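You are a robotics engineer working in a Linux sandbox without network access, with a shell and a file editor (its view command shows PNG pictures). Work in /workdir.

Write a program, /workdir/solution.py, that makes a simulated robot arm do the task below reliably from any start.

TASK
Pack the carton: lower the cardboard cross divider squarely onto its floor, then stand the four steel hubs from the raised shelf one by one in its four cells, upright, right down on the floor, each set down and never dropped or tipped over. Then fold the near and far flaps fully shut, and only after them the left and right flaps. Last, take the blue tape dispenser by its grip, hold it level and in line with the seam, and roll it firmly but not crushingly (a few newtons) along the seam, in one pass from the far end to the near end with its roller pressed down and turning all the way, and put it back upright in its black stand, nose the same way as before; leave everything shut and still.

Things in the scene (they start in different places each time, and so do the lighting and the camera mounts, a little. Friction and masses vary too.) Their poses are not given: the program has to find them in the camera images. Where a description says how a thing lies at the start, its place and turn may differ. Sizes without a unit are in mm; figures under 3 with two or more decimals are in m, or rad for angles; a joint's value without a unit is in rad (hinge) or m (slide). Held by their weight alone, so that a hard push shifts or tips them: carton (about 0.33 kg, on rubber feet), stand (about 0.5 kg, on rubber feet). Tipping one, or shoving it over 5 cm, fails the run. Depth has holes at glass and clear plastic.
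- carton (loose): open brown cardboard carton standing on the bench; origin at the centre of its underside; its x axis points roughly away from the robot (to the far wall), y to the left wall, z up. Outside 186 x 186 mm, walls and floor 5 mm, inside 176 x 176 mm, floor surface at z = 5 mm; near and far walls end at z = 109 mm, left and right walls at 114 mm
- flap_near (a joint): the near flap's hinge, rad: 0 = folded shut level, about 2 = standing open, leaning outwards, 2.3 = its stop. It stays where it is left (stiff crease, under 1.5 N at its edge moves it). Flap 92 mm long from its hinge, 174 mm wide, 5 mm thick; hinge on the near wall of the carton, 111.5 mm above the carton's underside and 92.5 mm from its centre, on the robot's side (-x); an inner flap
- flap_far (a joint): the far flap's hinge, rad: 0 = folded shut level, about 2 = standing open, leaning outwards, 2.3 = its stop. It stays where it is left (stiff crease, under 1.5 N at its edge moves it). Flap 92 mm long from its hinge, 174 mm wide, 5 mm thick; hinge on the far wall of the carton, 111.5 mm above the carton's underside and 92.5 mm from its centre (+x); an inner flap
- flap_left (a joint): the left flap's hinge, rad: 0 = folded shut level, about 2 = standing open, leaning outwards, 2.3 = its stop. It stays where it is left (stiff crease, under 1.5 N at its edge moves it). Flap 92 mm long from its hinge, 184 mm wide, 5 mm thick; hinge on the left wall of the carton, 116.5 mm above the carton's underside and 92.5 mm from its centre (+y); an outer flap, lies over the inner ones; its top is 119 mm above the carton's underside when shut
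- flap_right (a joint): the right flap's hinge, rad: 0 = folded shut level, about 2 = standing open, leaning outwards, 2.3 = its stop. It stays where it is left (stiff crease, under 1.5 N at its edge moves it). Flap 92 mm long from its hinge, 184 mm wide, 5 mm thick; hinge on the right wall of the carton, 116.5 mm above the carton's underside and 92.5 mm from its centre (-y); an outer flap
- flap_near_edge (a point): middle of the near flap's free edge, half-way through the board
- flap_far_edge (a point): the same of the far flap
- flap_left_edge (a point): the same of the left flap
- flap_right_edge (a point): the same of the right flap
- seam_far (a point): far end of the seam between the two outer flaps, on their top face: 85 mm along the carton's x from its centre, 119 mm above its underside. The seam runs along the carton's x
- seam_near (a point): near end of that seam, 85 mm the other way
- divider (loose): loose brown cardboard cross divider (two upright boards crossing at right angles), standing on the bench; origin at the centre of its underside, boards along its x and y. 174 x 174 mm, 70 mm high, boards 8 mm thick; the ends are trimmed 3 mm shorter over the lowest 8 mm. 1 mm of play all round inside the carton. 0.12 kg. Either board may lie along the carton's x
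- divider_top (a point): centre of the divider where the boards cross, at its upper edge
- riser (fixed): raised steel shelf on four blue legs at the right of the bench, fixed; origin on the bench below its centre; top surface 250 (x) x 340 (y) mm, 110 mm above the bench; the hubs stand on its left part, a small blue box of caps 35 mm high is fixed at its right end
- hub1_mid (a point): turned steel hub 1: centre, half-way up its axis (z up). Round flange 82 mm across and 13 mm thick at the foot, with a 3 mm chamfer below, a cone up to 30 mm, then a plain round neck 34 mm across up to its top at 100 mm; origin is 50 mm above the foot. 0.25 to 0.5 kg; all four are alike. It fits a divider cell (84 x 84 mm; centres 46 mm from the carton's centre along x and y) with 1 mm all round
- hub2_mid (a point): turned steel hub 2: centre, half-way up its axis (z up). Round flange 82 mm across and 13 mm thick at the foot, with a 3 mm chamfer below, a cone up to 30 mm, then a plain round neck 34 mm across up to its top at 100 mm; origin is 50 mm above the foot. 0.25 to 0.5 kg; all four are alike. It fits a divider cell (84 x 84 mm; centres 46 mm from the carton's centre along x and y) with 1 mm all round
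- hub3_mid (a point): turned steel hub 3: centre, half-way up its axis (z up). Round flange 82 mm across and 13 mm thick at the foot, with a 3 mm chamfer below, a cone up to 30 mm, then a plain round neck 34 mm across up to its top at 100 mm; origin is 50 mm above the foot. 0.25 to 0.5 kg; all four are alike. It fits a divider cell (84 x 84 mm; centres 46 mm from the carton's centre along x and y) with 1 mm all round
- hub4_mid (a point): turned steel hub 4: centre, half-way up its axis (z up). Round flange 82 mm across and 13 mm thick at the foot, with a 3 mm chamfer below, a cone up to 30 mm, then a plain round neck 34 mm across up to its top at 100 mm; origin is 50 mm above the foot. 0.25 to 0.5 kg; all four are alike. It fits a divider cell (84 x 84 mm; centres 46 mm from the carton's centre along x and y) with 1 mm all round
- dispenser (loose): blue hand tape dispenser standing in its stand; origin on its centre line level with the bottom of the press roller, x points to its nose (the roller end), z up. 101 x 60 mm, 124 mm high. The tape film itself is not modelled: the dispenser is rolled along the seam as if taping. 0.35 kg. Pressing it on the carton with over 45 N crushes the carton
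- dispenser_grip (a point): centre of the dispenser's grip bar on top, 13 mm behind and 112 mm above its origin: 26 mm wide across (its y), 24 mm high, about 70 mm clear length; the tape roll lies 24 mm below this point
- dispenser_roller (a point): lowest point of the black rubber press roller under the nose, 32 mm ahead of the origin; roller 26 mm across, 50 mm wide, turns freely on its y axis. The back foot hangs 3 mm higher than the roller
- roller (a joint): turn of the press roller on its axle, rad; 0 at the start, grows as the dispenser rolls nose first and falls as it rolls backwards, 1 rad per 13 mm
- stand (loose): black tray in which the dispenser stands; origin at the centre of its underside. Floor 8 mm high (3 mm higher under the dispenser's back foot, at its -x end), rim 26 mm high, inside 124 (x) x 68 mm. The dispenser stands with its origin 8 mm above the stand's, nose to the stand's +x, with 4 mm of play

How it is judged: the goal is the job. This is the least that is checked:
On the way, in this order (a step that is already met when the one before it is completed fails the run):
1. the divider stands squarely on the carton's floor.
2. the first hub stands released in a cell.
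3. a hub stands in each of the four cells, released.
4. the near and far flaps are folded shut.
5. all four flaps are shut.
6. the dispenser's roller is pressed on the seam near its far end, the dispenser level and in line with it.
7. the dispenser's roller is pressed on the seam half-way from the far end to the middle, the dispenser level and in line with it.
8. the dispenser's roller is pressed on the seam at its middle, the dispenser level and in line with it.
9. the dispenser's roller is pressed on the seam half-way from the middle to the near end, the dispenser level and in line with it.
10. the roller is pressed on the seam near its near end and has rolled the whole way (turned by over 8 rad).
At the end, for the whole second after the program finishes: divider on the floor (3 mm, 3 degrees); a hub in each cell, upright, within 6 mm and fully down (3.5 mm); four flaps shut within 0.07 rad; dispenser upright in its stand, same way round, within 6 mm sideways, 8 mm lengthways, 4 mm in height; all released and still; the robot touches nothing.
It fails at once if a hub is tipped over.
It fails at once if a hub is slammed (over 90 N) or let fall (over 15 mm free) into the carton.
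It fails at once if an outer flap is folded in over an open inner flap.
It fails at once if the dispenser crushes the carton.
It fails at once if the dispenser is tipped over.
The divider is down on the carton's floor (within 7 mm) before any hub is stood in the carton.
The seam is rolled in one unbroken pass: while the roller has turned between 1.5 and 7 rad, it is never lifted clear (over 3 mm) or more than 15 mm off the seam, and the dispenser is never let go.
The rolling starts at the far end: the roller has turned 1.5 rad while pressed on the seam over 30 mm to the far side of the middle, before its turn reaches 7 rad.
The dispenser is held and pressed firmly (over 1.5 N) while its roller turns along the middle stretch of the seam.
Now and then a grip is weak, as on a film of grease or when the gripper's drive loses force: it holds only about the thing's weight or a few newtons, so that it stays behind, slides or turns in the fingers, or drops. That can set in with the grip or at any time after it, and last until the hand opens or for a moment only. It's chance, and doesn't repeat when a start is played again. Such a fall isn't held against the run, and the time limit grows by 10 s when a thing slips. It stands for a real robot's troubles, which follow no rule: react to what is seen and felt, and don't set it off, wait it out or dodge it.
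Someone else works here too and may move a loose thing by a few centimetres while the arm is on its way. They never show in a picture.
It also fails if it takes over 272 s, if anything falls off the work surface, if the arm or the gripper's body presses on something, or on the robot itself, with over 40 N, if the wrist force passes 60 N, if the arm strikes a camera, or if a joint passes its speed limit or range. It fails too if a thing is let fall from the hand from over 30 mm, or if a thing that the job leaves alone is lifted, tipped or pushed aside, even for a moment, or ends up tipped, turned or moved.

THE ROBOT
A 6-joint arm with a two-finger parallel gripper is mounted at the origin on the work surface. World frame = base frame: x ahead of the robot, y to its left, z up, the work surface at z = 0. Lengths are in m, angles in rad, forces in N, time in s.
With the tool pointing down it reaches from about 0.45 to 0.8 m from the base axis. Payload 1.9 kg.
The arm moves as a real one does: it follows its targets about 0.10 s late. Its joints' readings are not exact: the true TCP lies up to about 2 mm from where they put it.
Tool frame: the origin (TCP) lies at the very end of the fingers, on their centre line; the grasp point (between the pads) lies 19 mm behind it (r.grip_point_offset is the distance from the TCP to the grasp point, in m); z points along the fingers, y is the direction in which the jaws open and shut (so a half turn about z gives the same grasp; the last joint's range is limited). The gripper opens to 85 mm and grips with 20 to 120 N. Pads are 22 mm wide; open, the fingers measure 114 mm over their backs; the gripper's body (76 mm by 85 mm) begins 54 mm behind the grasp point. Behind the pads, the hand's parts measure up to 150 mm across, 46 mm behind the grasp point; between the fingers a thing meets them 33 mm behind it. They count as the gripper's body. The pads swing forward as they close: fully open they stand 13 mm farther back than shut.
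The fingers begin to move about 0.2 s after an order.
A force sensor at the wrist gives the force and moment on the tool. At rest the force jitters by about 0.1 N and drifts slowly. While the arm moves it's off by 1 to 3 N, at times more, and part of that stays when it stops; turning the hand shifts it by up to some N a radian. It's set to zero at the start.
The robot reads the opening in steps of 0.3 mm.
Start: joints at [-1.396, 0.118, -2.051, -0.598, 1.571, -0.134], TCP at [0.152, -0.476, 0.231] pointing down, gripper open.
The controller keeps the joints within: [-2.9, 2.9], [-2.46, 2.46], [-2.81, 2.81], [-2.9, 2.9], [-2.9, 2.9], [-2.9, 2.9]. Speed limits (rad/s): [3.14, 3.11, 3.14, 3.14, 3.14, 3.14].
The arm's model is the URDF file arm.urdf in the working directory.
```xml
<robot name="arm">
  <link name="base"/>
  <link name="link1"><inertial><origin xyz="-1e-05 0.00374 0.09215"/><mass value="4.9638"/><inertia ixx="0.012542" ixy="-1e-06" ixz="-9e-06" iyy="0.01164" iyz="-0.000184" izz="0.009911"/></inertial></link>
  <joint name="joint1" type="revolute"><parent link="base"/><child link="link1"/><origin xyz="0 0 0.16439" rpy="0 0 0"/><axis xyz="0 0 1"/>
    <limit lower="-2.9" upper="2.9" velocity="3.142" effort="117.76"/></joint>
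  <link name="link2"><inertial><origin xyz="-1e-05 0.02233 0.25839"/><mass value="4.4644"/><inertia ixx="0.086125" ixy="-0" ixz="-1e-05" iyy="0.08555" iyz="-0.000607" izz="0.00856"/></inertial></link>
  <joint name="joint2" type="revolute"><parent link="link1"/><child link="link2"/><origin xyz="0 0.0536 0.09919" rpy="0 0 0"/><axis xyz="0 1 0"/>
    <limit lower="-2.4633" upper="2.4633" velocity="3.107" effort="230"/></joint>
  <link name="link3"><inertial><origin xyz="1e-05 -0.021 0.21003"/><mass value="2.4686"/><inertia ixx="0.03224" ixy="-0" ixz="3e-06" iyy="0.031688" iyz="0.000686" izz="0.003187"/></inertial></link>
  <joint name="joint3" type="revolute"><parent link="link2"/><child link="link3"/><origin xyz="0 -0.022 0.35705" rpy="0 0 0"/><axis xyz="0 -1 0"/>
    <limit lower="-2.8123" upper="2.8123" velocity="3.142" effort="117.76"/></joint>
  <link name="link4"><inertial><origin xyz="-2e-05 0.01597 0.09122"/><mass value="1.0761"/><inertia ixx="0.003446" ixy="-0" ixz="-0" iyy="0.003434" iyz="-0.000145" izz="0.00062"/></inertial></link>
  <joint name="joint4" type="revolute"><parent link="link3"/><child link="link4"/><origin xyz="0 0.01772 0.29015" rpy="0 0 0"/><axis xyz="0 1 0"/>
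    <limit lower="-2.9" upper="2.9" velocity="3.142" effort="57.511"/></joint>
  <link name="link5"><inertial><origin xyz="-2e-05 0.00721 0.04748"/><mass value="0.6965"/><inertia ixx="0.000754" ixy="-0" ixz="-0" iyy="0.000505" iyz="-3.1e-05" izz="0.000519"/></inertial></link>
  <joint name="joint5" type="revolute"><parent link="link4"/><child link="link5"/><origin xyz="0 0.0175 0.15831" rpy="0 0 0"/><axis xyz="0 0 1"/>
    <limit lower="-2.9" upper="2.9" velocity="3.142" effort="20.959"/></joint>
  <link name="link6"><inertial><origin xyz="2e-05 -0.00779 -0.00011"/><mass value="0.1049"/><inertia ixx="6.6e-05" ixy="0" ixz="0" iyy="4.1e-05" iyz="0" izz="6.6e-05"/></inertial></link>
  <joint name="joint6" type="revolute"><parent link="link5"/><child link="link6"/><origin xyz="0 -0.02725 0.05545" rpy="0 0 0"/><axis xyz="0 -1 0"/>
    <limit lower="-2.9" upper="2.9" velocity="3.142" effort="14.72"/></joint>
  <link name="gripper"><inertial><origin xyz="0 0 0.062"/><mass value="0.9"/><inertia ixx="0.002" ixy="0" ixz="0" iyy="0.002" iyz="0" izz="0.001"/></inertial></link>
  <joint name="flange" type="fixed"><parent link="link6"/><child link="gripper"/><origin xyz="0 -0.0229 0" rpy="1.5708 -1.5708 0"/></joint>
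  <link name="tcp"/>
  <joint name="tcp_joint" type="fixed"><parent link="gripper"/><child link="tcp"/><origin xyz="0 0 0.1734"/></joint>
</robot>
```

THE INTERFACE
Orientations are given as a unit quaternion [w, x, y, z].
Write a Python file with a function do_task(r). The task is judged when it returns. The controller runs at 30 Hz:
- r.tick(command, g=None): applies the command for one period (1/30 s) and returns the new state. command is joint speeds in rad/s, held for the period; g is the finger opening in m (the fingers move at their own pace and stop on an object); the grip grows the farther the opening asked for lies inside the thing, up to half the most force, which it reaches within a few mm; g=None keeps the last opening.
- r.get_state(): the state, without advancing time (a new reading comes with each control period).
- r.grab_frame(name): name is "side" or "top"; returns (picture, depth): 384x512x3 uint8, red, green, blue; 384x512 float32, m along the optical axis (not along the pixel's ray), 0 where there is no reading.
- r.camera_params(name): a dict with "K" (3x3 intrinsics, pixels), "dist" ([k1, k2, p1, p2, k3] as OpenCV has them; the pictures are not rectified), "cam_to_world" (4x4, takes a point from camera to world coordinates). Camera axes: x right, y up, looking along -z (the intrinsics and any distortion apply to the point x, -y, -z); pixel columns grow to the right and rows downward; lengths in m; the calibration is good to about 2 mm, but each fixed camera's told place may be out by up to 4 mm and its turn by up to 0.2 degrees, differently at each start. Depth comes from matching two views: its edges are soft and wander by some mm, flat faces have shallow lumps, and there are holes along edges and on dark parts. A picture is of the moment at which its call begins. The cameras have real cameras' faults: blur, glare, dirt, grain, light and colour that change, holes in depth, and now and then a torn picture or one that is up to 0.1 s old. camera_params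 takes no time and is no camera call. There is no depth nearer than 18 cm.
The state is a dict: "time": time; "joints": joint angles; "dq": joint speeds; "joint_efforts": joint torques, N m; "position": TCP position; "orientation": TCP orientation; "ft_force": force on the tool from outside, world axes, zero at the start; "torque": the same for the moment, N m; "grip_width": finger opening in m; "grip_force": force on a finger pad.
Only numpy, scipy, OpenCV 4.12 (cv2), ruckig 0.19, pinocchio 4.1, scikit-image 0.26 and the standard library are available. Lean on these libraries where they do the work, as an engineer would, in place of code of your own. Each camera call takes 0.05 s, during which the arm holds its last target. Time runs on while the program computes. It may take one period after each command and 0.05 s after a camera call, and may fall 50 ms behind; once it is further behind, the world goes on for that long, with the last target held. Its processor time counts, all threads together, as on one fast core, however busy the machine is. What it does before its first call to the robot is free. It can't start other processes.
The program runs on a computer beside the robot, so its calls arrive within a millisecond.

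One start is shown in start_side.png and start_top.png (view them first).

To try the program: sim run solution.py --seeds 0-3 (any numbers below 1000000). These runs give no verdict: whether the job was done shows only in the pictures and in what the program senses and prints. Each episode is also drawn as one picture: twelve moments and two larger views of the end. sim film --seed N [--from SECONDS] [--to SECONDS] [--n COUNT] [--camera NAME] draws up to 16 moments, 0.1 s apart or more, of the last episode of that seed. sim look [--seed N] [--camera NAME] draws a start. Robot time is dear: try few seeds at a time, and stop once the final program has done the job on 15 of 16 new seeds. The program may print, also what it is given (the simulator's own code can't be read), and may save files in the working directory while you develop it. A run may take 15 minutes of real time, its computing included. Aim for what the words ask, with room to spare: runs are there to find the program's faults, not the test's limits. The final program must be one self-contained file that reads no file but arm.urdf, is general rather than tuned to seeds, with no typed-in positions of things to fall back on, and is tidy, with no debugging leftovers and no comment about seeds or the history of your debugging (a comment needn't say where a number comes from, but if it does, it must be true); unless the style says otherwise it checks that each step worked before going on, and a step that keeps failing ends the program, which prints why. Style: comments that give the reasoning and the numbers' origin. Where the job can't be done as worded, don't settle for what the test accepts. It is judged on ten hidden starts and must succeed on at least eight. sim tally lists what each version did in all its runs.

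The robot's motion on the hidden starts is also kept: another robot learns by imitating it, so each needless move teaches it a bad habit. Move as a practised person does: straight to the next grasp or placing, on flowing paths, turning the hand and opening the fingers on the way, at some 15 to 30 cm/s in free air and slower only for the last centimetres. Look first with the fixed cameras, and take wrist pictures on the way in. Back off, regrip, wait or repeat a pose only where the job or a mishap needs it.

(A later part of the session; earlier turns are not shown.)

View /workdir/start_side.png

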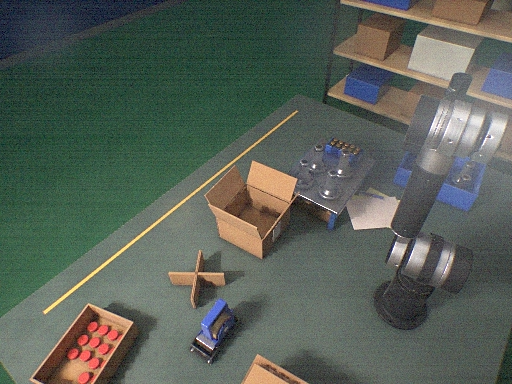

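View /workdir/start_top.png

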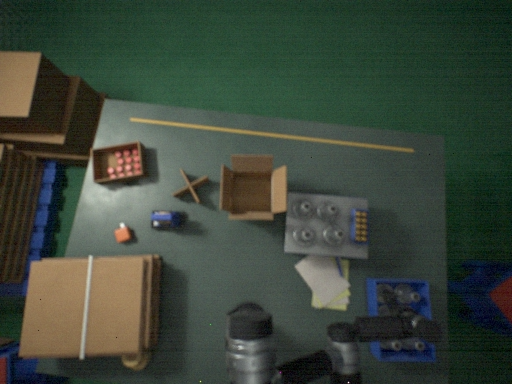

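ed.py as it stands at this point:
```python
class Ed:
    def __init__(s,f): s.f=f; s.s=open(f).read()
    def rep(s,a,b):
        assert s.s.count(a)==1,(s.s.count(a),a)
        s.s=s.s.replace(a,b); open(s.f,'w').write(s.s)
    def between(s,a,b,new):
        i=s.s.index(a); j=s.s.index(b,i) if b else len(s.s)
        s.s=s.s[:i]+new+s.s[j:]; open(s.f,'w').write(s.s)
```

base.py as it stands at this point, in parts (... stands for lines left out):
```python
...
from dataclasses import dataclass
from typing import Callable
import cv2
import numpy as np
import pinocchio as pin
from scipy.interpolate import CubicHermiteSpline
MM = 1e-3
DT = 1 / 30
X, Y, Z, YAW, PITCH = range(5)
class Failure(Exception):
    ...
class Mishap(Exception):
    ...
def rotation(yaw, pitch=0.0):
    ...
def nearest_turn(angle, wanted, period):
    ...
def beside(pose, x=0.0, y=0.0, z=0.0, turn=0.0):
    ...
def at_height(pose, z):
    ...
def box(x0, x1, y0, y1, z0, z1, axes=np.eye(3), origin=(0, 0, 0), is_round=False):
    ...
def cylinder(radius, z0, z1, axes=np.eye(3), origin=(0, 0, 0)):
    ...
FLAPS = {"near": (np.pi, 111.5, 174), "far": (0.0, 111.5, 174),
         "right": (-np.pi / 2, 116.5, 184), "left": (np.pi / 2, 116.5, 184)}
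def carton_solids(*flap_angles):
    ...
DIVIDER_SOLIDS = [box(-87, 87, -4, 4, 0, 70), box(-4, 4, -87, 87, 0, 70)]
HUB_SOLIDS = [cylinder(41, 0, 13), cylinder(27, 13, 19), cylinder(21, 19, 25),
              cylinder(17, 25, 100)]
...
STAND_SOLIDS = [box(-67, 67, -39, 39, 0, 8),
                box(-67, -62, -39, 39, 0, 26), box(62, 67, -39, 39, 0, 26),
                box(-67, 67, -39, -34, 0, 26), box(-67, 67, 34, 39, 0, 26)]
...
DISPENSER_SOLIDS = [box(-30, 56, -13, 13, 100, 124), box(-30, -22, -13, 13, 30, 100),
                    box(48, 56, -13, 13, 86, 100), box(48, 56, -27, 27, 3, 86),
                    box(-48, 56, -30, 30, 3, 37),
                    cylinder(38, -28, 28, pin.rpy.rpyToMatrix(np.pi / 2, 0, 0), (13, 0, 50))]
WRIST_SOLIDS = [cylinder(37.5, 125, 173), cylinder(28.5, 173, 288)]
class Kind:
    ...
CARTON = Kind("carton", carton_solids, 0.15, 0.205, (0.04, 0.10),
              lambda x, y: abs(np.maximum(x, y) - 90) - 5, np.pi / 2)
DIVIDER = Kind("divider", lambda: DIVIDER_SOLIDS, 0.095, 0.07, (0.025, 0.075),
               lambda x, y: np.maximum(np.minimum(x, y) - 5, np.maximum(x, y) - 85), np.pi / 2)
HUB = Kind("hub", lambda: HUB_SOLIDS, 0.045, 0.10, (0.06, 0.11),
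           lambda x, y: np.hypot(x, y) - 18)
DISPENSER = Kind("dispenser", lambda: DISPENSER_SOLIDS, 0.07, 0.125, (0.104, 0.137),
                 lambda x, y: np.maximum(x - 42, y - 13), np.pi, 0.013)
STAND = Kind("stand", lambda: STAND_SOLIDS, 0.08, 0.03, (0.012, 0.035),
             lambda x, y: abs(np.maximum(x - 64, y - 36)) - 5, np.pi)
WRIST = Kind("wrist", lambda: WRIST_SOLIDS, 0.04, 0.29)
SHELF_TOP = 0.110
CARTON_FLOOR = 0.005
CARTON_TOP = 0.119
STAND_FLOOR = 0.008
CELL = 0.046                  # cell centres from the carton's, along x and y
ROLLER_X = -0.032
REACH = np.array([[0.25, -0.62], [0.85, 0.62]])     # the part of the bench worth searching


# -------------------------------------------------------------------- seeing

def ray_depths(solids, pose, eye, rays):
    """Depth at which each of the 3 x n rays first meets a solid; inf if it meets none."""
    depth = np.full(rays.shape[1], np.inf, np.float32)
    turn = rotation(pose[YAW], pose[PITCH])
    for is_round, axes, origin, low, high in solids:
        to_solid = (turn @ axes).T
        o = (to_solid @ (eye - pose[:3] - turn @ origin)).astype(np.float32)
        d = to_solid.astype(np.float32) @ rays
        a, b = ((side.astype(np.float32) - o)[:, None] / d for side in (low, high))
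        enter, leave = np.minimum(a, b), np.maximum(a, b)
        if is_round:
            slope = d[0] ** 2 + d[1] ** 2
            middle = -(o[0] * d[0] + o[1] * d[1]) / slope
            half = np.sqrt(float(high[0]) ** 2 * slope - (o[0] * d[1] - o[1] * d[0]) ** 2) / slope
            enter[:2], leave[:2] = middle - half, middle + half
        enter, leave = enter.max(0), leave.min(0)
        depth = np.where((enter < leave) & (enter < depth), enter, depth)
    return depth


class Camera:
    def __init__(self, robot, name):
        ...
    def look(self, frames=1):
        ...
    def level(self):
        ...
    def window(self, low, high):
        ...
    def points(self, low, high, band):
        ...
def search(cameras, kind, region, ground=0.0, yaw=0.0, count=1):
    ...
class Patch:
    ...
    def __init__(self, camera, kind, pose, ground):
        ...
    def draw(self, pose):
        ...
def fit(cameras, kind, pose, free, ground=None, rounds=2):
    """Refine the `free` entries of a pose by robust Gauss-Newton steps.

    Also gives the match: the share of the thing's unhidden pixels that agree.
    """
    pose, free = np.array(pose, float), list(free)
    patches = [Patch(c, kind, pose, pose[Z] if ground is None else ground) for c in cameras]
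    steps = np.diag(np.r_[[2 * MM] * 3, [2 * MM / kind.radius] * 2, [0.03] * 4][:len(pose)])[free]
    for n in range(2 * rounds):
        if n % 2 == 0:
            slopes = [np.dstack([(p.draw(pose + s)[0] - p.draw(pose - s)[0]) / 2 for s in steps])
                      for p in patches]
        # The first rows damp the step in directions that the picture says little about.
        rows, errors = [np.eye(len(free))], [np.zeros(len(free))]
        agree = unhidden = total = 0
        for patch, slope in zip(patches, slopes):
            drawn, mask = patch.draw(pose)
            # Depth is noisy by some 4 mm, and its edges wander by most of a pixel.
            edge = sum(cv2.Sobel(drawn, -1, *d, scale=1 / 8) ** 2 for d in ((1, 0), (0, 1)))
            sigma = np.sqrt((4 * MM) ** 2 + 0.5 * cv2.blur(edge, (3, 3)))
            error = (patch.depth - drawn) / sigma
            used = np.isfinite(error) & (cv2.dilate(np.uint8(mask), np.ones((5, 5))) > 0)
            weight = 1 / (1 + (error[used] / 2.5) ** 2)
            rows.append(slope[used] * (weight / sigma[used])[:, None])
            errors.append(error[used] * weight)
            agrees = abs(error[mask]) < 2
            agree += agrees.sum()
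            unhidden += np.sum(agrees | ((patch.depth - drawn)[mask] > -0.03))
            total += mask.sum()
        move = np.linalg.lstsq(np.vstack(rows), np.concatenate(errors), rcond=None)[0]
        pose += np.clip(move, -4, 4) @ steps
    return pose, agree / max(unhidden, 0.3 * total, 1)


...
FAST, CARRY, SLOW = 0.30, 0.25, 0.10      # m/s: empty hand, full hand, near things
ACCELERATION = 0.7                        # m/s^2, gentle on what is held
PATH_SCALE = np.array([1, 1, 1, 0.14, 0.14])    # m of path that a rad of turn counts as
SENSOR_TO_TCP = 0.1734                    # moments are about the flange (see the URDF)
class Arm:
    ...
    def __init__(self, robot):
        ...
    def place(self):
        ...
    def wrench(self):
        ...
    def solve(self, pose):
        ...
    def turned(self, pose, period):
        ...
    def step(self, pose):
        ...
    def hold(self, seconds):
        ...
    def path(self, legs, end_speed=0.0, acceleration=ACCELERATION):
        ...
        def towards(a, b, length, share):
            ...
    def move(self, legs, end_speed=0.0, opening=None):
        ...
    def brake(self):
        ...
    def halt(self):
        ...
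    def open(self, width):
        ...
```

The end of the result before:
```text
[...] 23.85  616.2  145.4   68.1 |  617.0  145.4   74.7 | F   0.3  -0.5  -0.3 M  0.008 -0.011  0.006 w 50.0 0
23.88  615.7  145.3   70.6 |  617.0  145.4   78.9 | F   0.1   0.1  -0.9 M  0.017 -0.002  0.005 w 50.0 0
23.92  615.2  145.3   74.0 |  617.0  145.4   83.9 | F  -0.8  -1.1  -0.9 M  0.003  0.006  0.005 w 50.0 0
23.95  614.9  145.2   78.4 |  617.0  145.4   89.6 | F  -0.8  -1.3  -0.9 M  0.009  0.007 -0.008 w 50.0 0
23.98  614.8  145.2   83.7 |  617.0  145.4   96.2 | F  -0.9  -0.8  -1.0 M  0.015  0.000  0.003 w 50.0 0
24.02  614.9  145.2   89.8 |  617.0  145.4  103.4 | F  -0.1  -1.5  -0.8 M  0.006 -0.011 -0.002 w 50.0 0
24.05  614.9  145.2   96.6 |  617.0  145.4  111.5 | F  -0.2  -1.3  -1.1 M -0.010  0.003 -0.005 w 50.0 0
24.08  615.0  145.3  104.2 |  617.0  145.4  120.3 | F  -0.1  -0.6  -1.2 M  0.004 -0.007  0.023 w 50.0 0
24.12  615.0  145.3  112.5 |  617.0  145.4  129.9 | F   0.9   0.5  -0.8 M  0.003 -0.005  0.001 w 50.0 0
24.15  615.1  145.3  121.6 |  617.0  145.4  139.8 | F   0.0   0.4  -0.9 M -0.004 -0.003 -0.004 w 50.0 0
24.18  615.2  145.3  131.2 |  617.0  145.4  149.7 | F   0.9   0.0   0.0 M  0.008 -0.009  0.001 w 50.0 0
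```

```bash
cd /workdir; mkdir -p keep; cp data/run_* keep/; cat > v7.py <<'E'
from base import *
import pickle,glob
np.seterr(all='ignore'); np.set_printoptions(suppress=True,precision=1,linewidth=200)
class R:
    def __init__(s,d): s.d=d; s.q=[]
    def camera_params(s,n): return s.d['C'][n]
    def grab_frame(s,n): return s.q.pop(0)
def shots():
  for k,f in enumerate(sorted(glob.glob('keep/run_*'))):
    d=pickle.load(open(f,'rb')); L=d['L']; r=R(d); c=Camera(r,'side'); r.q=[x[2] for x in d['F'][:3]]; c.look(3); c.level()
    last=0
    for t,n,fr in d['F'][6:]:
        if n!='side' or t-last<1: continue
        last=t; r.q=[fr]; c.look(); l=L[np.argmin(abs(L[:,0]-t))]
        yield k,t,c,l
if __name__=='__main__':
  PP=[]
  for k,t,c,l in shots():
    w=fit([c],WRIST,np.r_[l[1:4],l[17],0],[X,Y,Z],ground=0)[0]
    P=c.points(w[:2]-.13,w[:2]+.13,(w[2]+.1,w[2]+.31)); PP.append(((P-w[:3])@rotation(l[17])*1e3)[::3])
  P=np.vstack(PP); ims=[]
  for sel,(a,b) in ((abs(P[:,1])<6,(0,2)),(abs(P[:,0])<6,(1,2)),(abs(P[:,0]+80)<20,(1,2)),(abs(P[:,2]-224)<8,(0,1)),(abs(P[:,2]-270)<8,(0,1)),(abs(P[:,2]-150)<12,(0,1))):
    im=np.full((640,680,3),255,np.uint8); o=930 if b==2 else 320
    for g in range(-120,320,10):
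        col=(200,)*3 if g%100 else (0,0,0)
        cv2.line(im,(400+g*3,0),(400+g*3,640),col); cv2.line(im,(0,o-g*3),(680,o-g*3),col)
    for q in P[sel]: cv2.circle(im,(int(400+q[a]*3),int(o-q[b]*3)),1,(0,0,255),-1)
    ims.append(im)
  cv2.imwrite('o.png',np.vstack([np.hstack(ims[:3]),np.hstack(ims[3:])]))
E
python3 v7.py
```

View /workdir/o.png

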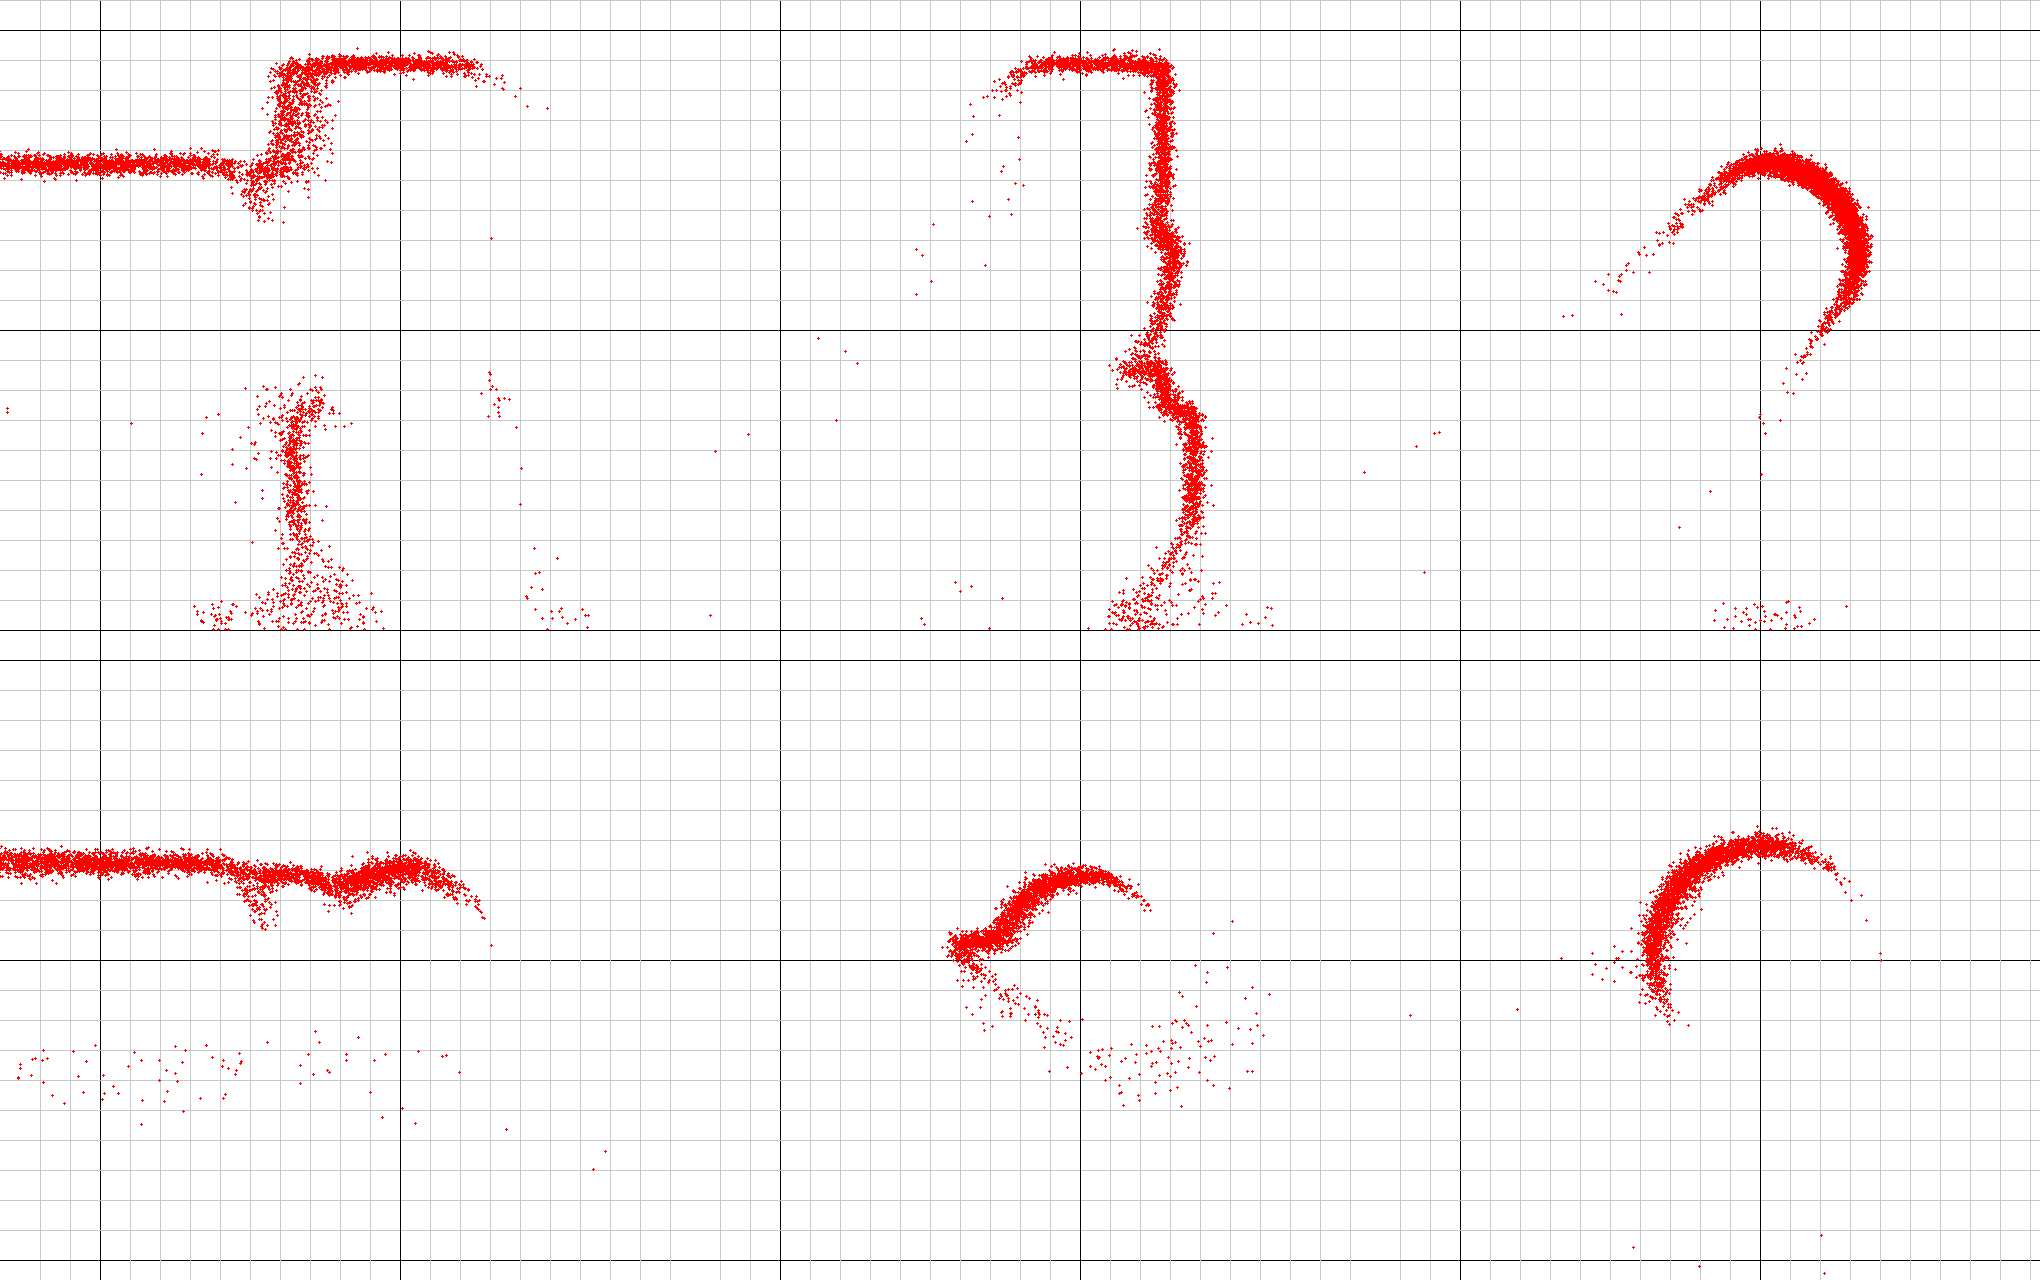

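```bash
cd /workdir; cat > v8.py <<'E'
from v7 import *
AX=rotation(0,np.pi/2)
def mk(sol,r=.04): return Kind('w',lambda:sol,r,.29)
link=[cylinder(32.5,-150,-54,AX,(0,0,223.5)),cylinder(29,-45,0,AX,(0,0,223.5)),cylinder(7,240,286,origin=(-34,0,0))]
K={'old':WRIST,
 'link':mk([cylinder(37.5,130,173),cylinder(28.5,173,288)]+link),
 'link6':mk([cylinder(37.5,130,173),cylinder(28.5,173,288)]+link,.08),
 'det':mk([cylinder(37.5,130,173),cylinder(28,173,186),cylinder(22,186,198),cylinder(30.5,203,232),cylinder(28.5,198,288)]+link,.08),
}
out={n:[] for n in K}; I=[]
for k,t,c,l in shots():
    I.append((k,l[1],l[2]))
    for n,kind in K.items():
        w,m=fit([c],kind,np.r_[l[1:4],l[17],0],[X,Y,Z],ground=0); out[n].append(np.r_[(l[1:4]-w[:3])*1e3,m*100])
I=np.array(I)
for n in K:
    o=np.array(out[n]); print(n)
    for k in range(4):
        m=I[:,0]==k; g=[m&(I[:,2]>.21),m&(abs(I[:,2]-.03)<.18)&(I[:,2]>-.2),m&(I[:,2]<-.22)]
        print('  ',*[o[x].mean(0) for x in g],'sd',o[g[1]].std(0)[:3],o[g[2]].std(0)[:3])
E
OMP_NUM_THREADS=1 python3 v8.py
```

```text
old
   [-0.2  2.   0.9 94.9] [ 1.1  1.3  1.5 91.6] [ 2.7 -2.4  1.8 89.7] sd [0.9 0.5 0.7] [0.6 1.7 1.1]
   [-0.6  2.6  0.4 95.4] [ 1.4  1.8  1.2 92. ] [ 2.8 -2.   1.8 89.2] sd [0.6 0.4 0.3] [0.2 0.3 0. ]
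   [ 0.2 -0.8  1.1 96.5] [ 1.9 -0.8  1.1 92.1] [ 3.3 -4.4  2.1 89.4] sd [0.4 0.5 0.6] [0.3 1.  0.8]
   [-0.6 -2.6  0.4 97.1] [ 1.6 -3.7  1.  90.9] [ 2.2 -7.4  1.7 89.6] sd [0.5 0.7 0.5] [0.6 1.  0.7]
link
   [-1.3  2.   1.5 98.4] [-0.6  1.3  2.1 97.6] [ 2.7 -2.1  2.4 93.6] sd [0.7 0.4 0.5] [1.5 1.5 0.8]
   [-1.5  1.9  0.8 98.8] [-0.7  1.8  1.3 98.2] [ 3.3 -3.   1.7 91.3] sd [0.5 0.4 0.5] [0.2 0.4 0.3]
   [-0.7 -1.   1.2 97.5] [ 0.1 -1.1  1.8 97.5] [ 3.1 -4.9  2.7 91.9] sd [0.4 0.3 0.4] [0.4 0.3 0.6]
   [-1.4 -2.9  0.5 98.3] [-1.1 -3.9  1.6 98.5] [ 2.4 -7.6  1.8 91.5] sd [0.8 0.5 0.5] [0.5 1.  0.5]
link6
   [-0.4  2.2  1.6 97.3] [ 0.8  1.1  2.3 94.9] [ 3.7 -2.5  2.3 92.7] sd [1.1 0.4 0.4] [0.6 1.3 0.8]
   [-0.9  2.1  0.9 97.8] [ 1.1  1.6  1.4 94.7] [ 4.  -3.2  1.5 91.7] sd [0.8 0.4 0.4] [0.2 0.4 0.4]
   [-0.5 -1.1  1.3 97.9] [ 1.4 -1.1  1.8 95.8] [ 3.1 -4.9  2.7 92. ] sd [0.8 0.5 0.4] [0.4 0.3 0.6]
   [-1.3 -3.   0.6 98.6] [ 1.7 -4.3  1.7 93.9] [ 2.7 -7.7  1.8 91.7] sd [0.9 0.5 0.4] [0.8 0.9 0.5]
det
   [-0.3  2.3  1.5 97.8] [ 1.1  1.   2.2 95.6] [ 3.8 -2.6  2.3 93.1] sd [1.2 0.5 0.4] [0.5 1.3 0.8]
   [-0.7  2.3  0.9 98.1] [ 1.3  1.6  1.4 95.3] [ 4.1 -3.4  1.5 91.8] sd [0.8 0.4 0.4] [0.3 0.3 0.4]
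   [-0.4 -1.   1.2 98.4] [ 1.5 -1.1  1.8 96.6] [ 3.2 -5.   2.6 92.1] sd [0.9 0.5 0.4] [0.3 0.3 0.6]
   [-1.2 -2.9  0.5 98.9] [ 1.9 -4.4  1.7 94.4] [ 2.8 -7.8  1.7 91.8] sd [0.8 0.5 0.3] [0.9 0.9 0.5]
```

```bash
cd /workdir; cat > v9.py <<'E'
from v7 import *
AX=rotation(0,np.pi/2)
link=[cylinder(32.5,-150,-54,AX,(0,0,223.5)),cylinder(29,-45,0,AX,(0,0,223.5)),cylinder(7,240,286,origin=(-34,0,0))]
kind=Kind('w',lambda:[cylinder(37.5,130,173),cylinder(28.5,173,288)]+link,.05,.29)
T=[]
for k,t,c,l in shots():
    if k!=1 or len(T)>=7: continue
    p=np.r_[l[1:4]-[-.001,.002,.001],l[17],0]
    P=Patch(c,kind,p,0); d,m=P.draw(p); r=P.depth-d
    im=cv2.applyColorMap(np.clip((np.nan_to_num(r)+.02)/.04*255,0,255).astype(np.uint8),cv2.COLORMAP_TURBO); im[np.isnan(r)]=0
    im[~m]//=2
    T.append(cv2.resize(im,(290,600),interpolation=cv2.INTER_NEAREST)); print(t,l[1:4]*1e3,l[12:15]*1e3)
cv2.imwrite('o.png',np.hstack(T))
for f in sorted(glob.glob('keep/run_*')):
    L=pickle.load(open(f,'rb'))['L']
    for i in range(1,len(L)):
        if L[i,11]>50 and L[i-1,11]<50 and L[i-8,10]>L[i,10]+.005:
            j=i-4+np.argmax(np.hypot(L[i-4:i+1,4],L[i-4:i+1,5])); print(L[i,0].round(1),(L[i,10]*1e3).round(),L[j,4:7]-L[i-8,4:7])
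E
python3 v9.py
```

View /workdir/o.png

```text
4.6333 [410.6 392.4 100.1] [410.3 393.   92.4]
9.05 [577.6 -26.2 236. ] [576.9 -26.7 228.7]
16.8 [ 528.8 -203.9  240.7] [ 527.8 -206.4  232.4]
20.05 [635.   31.3 259. ] [634.1  32.2 251.7]
25.8 [ 413.7 -198.8  240.6] [ 412.6 -199.9  232.4]
29.1167 [543.1  39.4 258.4] [542.5  41.3 251.7]
35.0 [ 525.9 -338.7  240.1] [ 524.7 -338.8  232.4]
5.2 7.0 [-2.7 -0.8  4.7]
17.5 33.0 [-3.   2.5  3.1]
27.5 33.0 [ 1.2  0.4 10.1]
37.6 33.0 [-0.6  0.   3.7]
47.0 33.0 [-2.1  3.6 15. ]
71.5 25.0 [0.5 0.1 2.6]
5.6 7.0 [1.3 0.4 2.7]
17.9 33.0 [-1.5  3.2 14.4]
26.9 33.0 [ 0.7  5.8 15.4]
36.1 33.0 [-5.2 -3.4  4.9]
46.0 33.0 [-6.2  1.  15.9]
69.7 25.0 [-1.2 -1.   3.1]
6.3 7.0 [-1.2 -1.4  4. ]
17.0 33.0 [ 0.4 -0.3  0.7]
27.9 33.0 [-2.6  3.6 14.8]
38.8 33.0 [0.1 0.5 2.9]
50.7 33.0 [-0.6  1.2 13.1]
75.3 25.0 [-2.9 -0.9  6. ]
6.2 7.0 [-1.2 -0.4  4.2]
18.1 33.0 [-1.9  2.3 11.2]
46.0 33.0 [-7.4  6.9  9.3]
55.3 33.0 [-0.7  2.  14. ]
65.8 33.0 [-7.1  6.2  8.7]
76.0 33.0 [-4.6  4.6  7.2]
100.0 25.0 [-2.3 -0.2  7.4]
```

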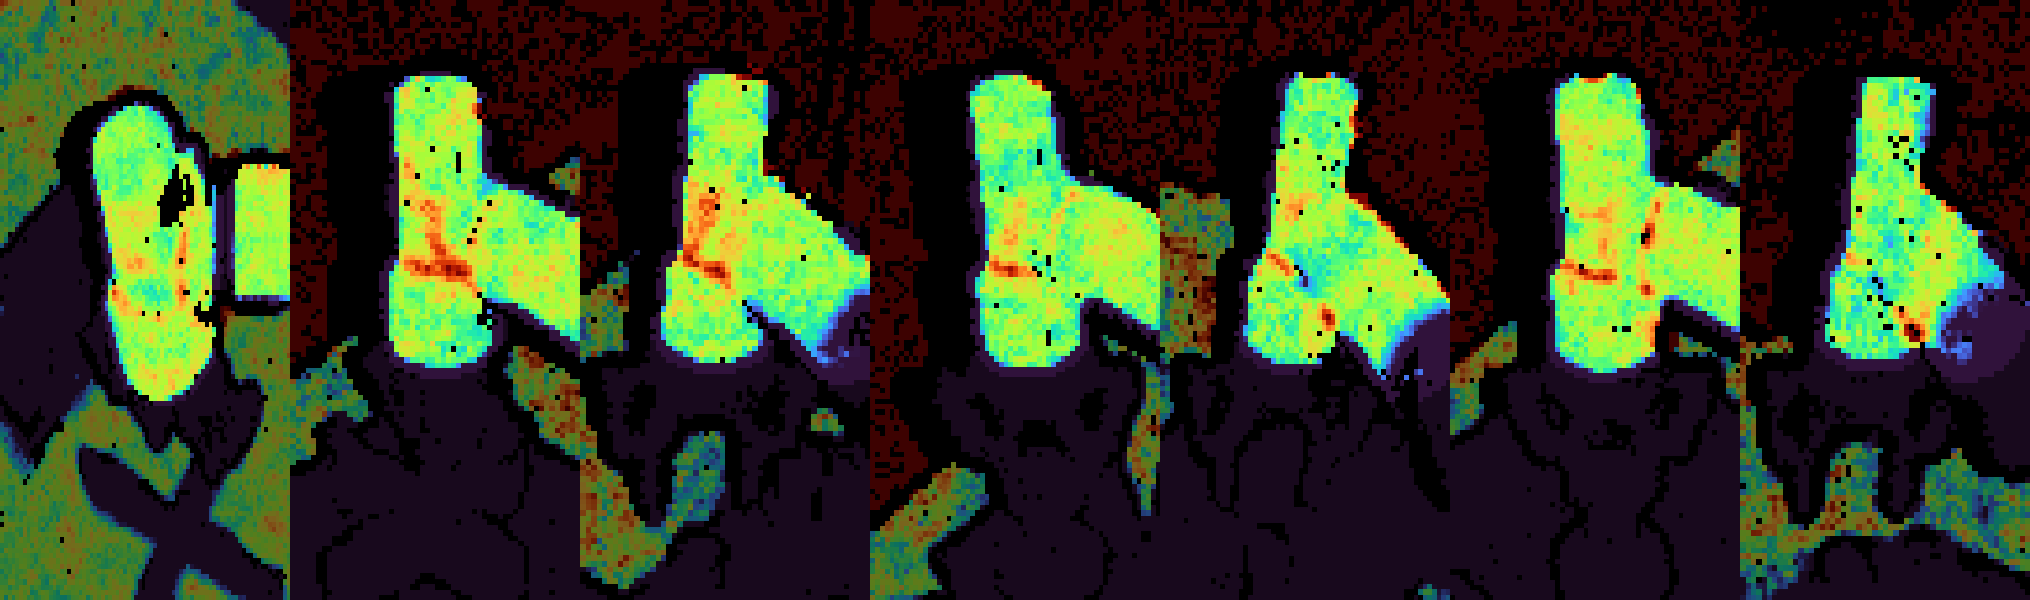

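```bash
cd /workdir; python3 - <<'E'
from ed import Ed
b=Ed('base.py')
b.rep('''            sigma = np.sqrt((4 * MM) ** 2 + 0.5 * cv2.blur(edge, (3, 3)))
''','''            edge = cv2.blur(edge, (3, 3))
            sigma = np.sqrt((4 * MM) ** 2 + 0.5 * edge)
''')
b.rep('''            weight = 1 / (1''','''            # At a big step the cameras fatten the near side instead of blurring: leave it out.
            used &= edge < BIG_STEP ** 2
            weight = 1 / (1''')
b.rep('''def ray_depths(''','''BIG_STEP = 0.025              # m of depth per pixel


def ray_depths(''')
s=open('v8.py').read()
s=s.replace("out={n","import base,sys; base.BIG_STEP=float(sys.argv[1]); del K['link6']\nout={n").replace("+link,.08),\n}","+link,.04),\n}")
open('v8.py','w').write(s)
E
for b in .04 .025 .015; do echo == $b; OMP_NUM_THREADS=1 python3 v8.py $b; done
```

```text
== .04
old
   [-0.1  2.7  0.5 94.5] [ 2.1  2.4  0.9 90.9] [ 6.  -1.3  1.2 88.1] sd [1.1 0.7 0.7] [2.  1.5 1.3]
   [-0.3  3.4  0.1 95.2] [ 3.1  3.5  0.5 90.9] [ 8.3 -0.1  0.6 88.6] sd [1.2 0.6 0.4] [1.6 0.3 0.8]
   [ 0.1 -0.5  0.8 96.4] [ 2.8  0.3  0.7 91.6] [10.1 -3.   1.5 86.8] sd [1.  1.  0.6] [1.  1.2 0.8]
   [-1.2 -2.6  0.1 97.4] [ 3.2 -2.5  0.6 89.9] [ 8.  -5.7  1.  87.3] sd [1.3 1.2 0.7] [1.6 1.1 0.7]
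link
   [-0.6  3.1  1.  98.7] [ 0.4  2.2  1.2 98. ] [ 4.6 -1.9  1.5 93.6] sd [0.9 0.5 0.5] [1.6 1.6 1. ]
   [-0.9  3.1  0.5 98.9] [ 0.2  2.6  0.5 98.4] [ 4.8 -2.6  0.6 91.4] sd [0.7 0.5 0.5] [0.5 0.7 0.5]
   [-0.2 -0.1  0.7 98. ] [ 1.3 -0.1  1.  97.8] [ 4.5 -4.6  1.6 91.8] sd [0.3 0.5 0.6] [0.3 0.6 0.5]
   [-1.4 -2.3  0.1 98.5] [-0.1 -3.3  0.8 98.6] [ 3.9 -7.2  0.8 91.6] sd [1.2 0.5 0.6] [1.  0.8 0.6]
det
   [-0.5  3.1  1.  99.1] [ 0.5  2.1  1.2 98.8] [ 4.6 -2.   1.5 93.9] sd [1.  0.4 0.5] [1.5 1.6 0.9]
   [-0.7  3.2  0.4 99. ] [ 0.3  2.5  0.5 99.1] [ 4.8 -2.7  0.6 91.6] sd [0.7 0.5 0.5] [0.4 0.7 0.6]
   [-0.1 -0.1  0.7 98.5] [ 1.3 -0.2  0.9 98.9] [ 4.5 -4.7  1.7 91.9] sd [0.3 0.5 0.6] [0.3 0.5 0.4]
   [-1.2 -2.2 -0.  98.7] [ 0.  -3.4  0.8 99.3] [ 3.9 -7.2  0.8 91.7] sd [1.2 0.5 0.6] [1.  0.8 0.5]
== .025
old
   [-0.2  2.6  0.5 94.5] [ 2.   2.4  0.9 90.9] [ 6.  -1.3  1.2 88.1] sd [1.1 0.7 0.7] [2.1 1.4 1.3]
   [-0.3  3.4  0.1 95.2] [ 3.   3.5  0.6 90.9] [ 8.1 -0.1  0.6 88.5] sd [1.2 0.6 0.4] [1.5 0.3 0.8]
   [ 0.  -0.5  0.8 96.5] [ 2.7  0.3  0.7 91.6] [ 9.8 -3.   1.5 86.7] sd [1.  1.  0.6] [1.  1.2 0.8]
   [-1.3 -2.6  0.  97.4] [ 3.1 -2.5  0.6 89.9] [ 7.8 -5.7  1.  87.4] sd [1.3 1.2 0.7] [1.5 1.1 0.7]
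link
   [-0.6  3.1  1.  98.7] [ 0.4  2.2  1.2 98. ] [ 4.6 -1.8  1.5 93.5] sd [0.9 0.5 0.5] [1.6 1.6 1. ]
   [-0.8  3.1  0.4 98.9] [ 0.2  2.6  0.5 98.4] [ 4.8 -2.5  0.5 91.3] sd [0.7 0.5 0.5] [0.6 0.6 0.4]
   [-0.3 -0.2  0.7 97.9] [ 1.3 -0.1  1.  97.8] [ 4.8 -4.5  1.4 91.7] sd [0.3 0.5 0.6] [0.5 0.6 0.5]
   [-1.4 -2.3  0.  98.5] [-0.1 -3.3  0.8 98.6] [ 4.  -7.1  0.7 91.5] sd [1.2 0.5 0.6] [1.  0.8 0.6]
det
   [-0.5  3.1  1.  99.1] [ 0.6  2.1  1.2 98.8] [ 4.6 -1.9  1.5 93.8] sd [1.  0.5 0.5] [1.5 1.6 1. ]
   [-0.7  3.2  0.4 99. ] [ 0.2  2.5  0.5 99.1] [ 4.8 -2.6  0.5 91.4] sd [0.7 0.5 0.5] [0.6 0.6 0.4]
   [-0.2 -0.1  0.7 98.5] [ 1.3 -0.1  0.9 99. ] [ 4.7 -4.6  1.5 91.7] sd [0.3 0.5 0.6] [0.4 0.5 0.5]
   [-1.2 -2.2 -0.1 98.8] [ 0.  -3.4  0.8 99.3] [ 4.  -7.2  0.7 91.6] sd [1.2 0.5 0.6] [1.  0.8 0.6]
== .015
old
   [-0.2  2.6  0.5 94.5] [ 1.8  2.3  0.9 91. ] [ 6.1 -1.2  1.2 88. ] sd [1.1 0.8 0.7] [2.6 1.4 1.3]
   [-0.3  3.4  0.1 95.2] [ 2.7  3.3  0.5 91.1] [ 8.6  0.   0.6 87.9] sd [1.1 0.6 0.4] [1.7 0.3 0.9]
   [-0.  -0.6  0.8 96.5] [ 2.5  0.2  0.7 91.8] [10.5 -2.8  1.5 86.3] sd [0.8 0.9 0.6] [1.4 1.4 0.8]
   [-1.3 -2.7  0.  97.4] [ 2.7 -2.6  0.6 89.9] [ 8.2 -5.6  1.  87. ] sd [1.3 1.2 0.7] [1.6 1.2 0.7]
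link
   [-0.7  3.   1.  98.7] [ 0.5  2.3  1.1 98. ] [ 4.8 -1.8  1.3 93.5] sd [1.  0.5 0.5] [1.5 1.7 1. ]
   [-0.8  3.1  0.5 98.9] [ 0.2  2.7  0.4 98.4] [ 5.1 -2.3  0.3 91.3] sd [0.7 0.5 0.5] [0.6 0.6 0.4]
   [-0.3 -0.2  0.7 98. ] [ 1.3 -0.   0.9 97.8] [ 5.2 -4.5  1.3 91.7] sd [0.3 0.6 0.7] [0.3 0.7 0.5]
   [-1.4 -2.3  0.  98.3] [-0.  -3.2  0.7 98.6] [ 4.1 -7.1  0.6 91.5] sd [1.2 0.5 0.6] [1.  0.9 0.7]
det
   [-0.5  3.   1.  99.1] [ 0.6  2.2  1.1 98.8] [ 4.8 -1.9  1.3 93.7] sd [1.  0.5 0.5] [1.5 1.7 1. ]
   [-0.7  3.2  0.4 99. ] [ 0.3  2.6  0.4 99.1] [ 5.2 -2.5  0.3 91.4] sd [0.8 0.5 0.5] [0.6 0.6 0.4]
   [-0.2 -0.2  0.7 98.5] [ 1.4 -0.1  0.9 98.9] [ 5.1 -4.6  1.3 91.7] sd [0.3 0.6 0.7] [0.3 0.6 0.5]
   [-1.3 -2.3 -0.1 98.7] [ 0.1 -3.3  0.7 99.3] [ 4.1 -7.2  0.7 91.6] sd [1.2 0.5 0.6] [1.1 0.9 0.7]
```

```bash
cd /workdir; cat > v10.py <<'E'
from v7 import *
AX=rotation(0,np.pi/2)
link=[cylinder(32.5,-150,-54,AX,(0,0,223.5)),cylinder(29,-45,0,AX,(0,0,223.5)),cylinder(7,240,286,origin=(-34,0,0))]
kind=Kind('w',lambda:[cylinder(37.5,130,173),cylinder(28.5,173,288)]+link,.04,.29)
T=[]
for k,t,c,l in shots():
    if k not in(1,3) or l[2]>-.15: continue
    p=np.r_[l[1:4]-([0,.0026,.0005] if k==1 else [0,-.003,.0005]),l[17],0]
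    w,m=fit([c],kind,p,[X,Y,Z],ground=0,rounds=3); print(k,t,l[1:4]*1e3,(p-w)[:3]*1e3,l[17:23]*57.3)
    col=[]
    P=Patch(c,kind,p,0)
    for q in (p,w):
        d,m=P.draw(q); r=P.depth-d
        im=cv2.applyColorMap(np.clip((np.nan_to_num(r)+.012)/.024*255,0,255).astype(np.uint8),cv2.COLORMAP_TURBO); im[np.isnan(r)]=0
        im[~m]//=2; col.append(cv2.resize(im[:65],(220,400),interpolation=cv2.INTER_NEAREST))
    T.append(np.vstack(col))
cv2.imwrite('o.png',np.hstack(T))
E
python3 v10.py
```

View /workdir/o.png

```text
1 16.8 [ 528.8 -203.9  240.7] [ 1.3 -0.9  0.1] [ -27.9   15.6 -104.2  -30.1   90.    24.1]
1 25.8 [ 413.7 -198.8  240.6] [ 1.  -2.1  0.1] [ -34.    -0.7 -123.7  -33.3   90.    17.5]
1 35.0 [ 525.9 -338.7  240.1] [ 4.3 -4.6 -0.4] [-38.9  24.2 -91.7 -26.1  90.   13.1]
1 44.9333 [ 411.9 -329.8  239.4] [ 5.8 -6.1  0.4] [ -46.    10.  -111.8  -32.    90.     5.4]
1 61.0 [ 572.5 -173.6  226.9] [ 0.6 -0.7  0.4] [-23.3  21.3 -99.2 -30.7  90.   72.7]
3 17.0417 [ 489.3 -352.1  240.4] [ 5.7 -4.   0.8] [-42.1  20.8 -96.8 -27.9  90.   91.7]
3 42.2583 [ 489.1 -347.6  229.8] [ 3.3 -3.2 -0.2] [-41.8  21.3 -98.2 -29.6  90.   48.1]
3 44.8417 [ 487.6 -350.4  227.4] [ 4.4 -3.7 -1. ] [-42.1  21.6 -98.2 -29.8  90.   90. ]
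3 54.175 [ 386.4 -365.4  240.5] [ 4.9 -5.5  0.2] [ -50.6   10.5 -111.   -31.9   90.    82.6]
3 64.6667 [ 380.9 -462.8  239.6] [ 3.2 -5.2  0.5] [-56.9  20.4 -97.5 -28.1  90.   76.4]
3 74.9333 [ 489.1 -493.7  240.2] [ 3.5 -5.5  0.6] [-50.8  34.6 -74.4 -19.2  90.   82.3]
3 78.55 [ 484.9 -150.6  260.4] [ 1.8 -1.1  1.3] [ -24.8    5.2 -112.8  -28.2   90.   108.3]
3 91.4333 [ 541.8 -269.4  227.1] [ 5.5 -4.   0.4] [-32.8  22.2 -97.7 -30.3  90.   54.9]
```

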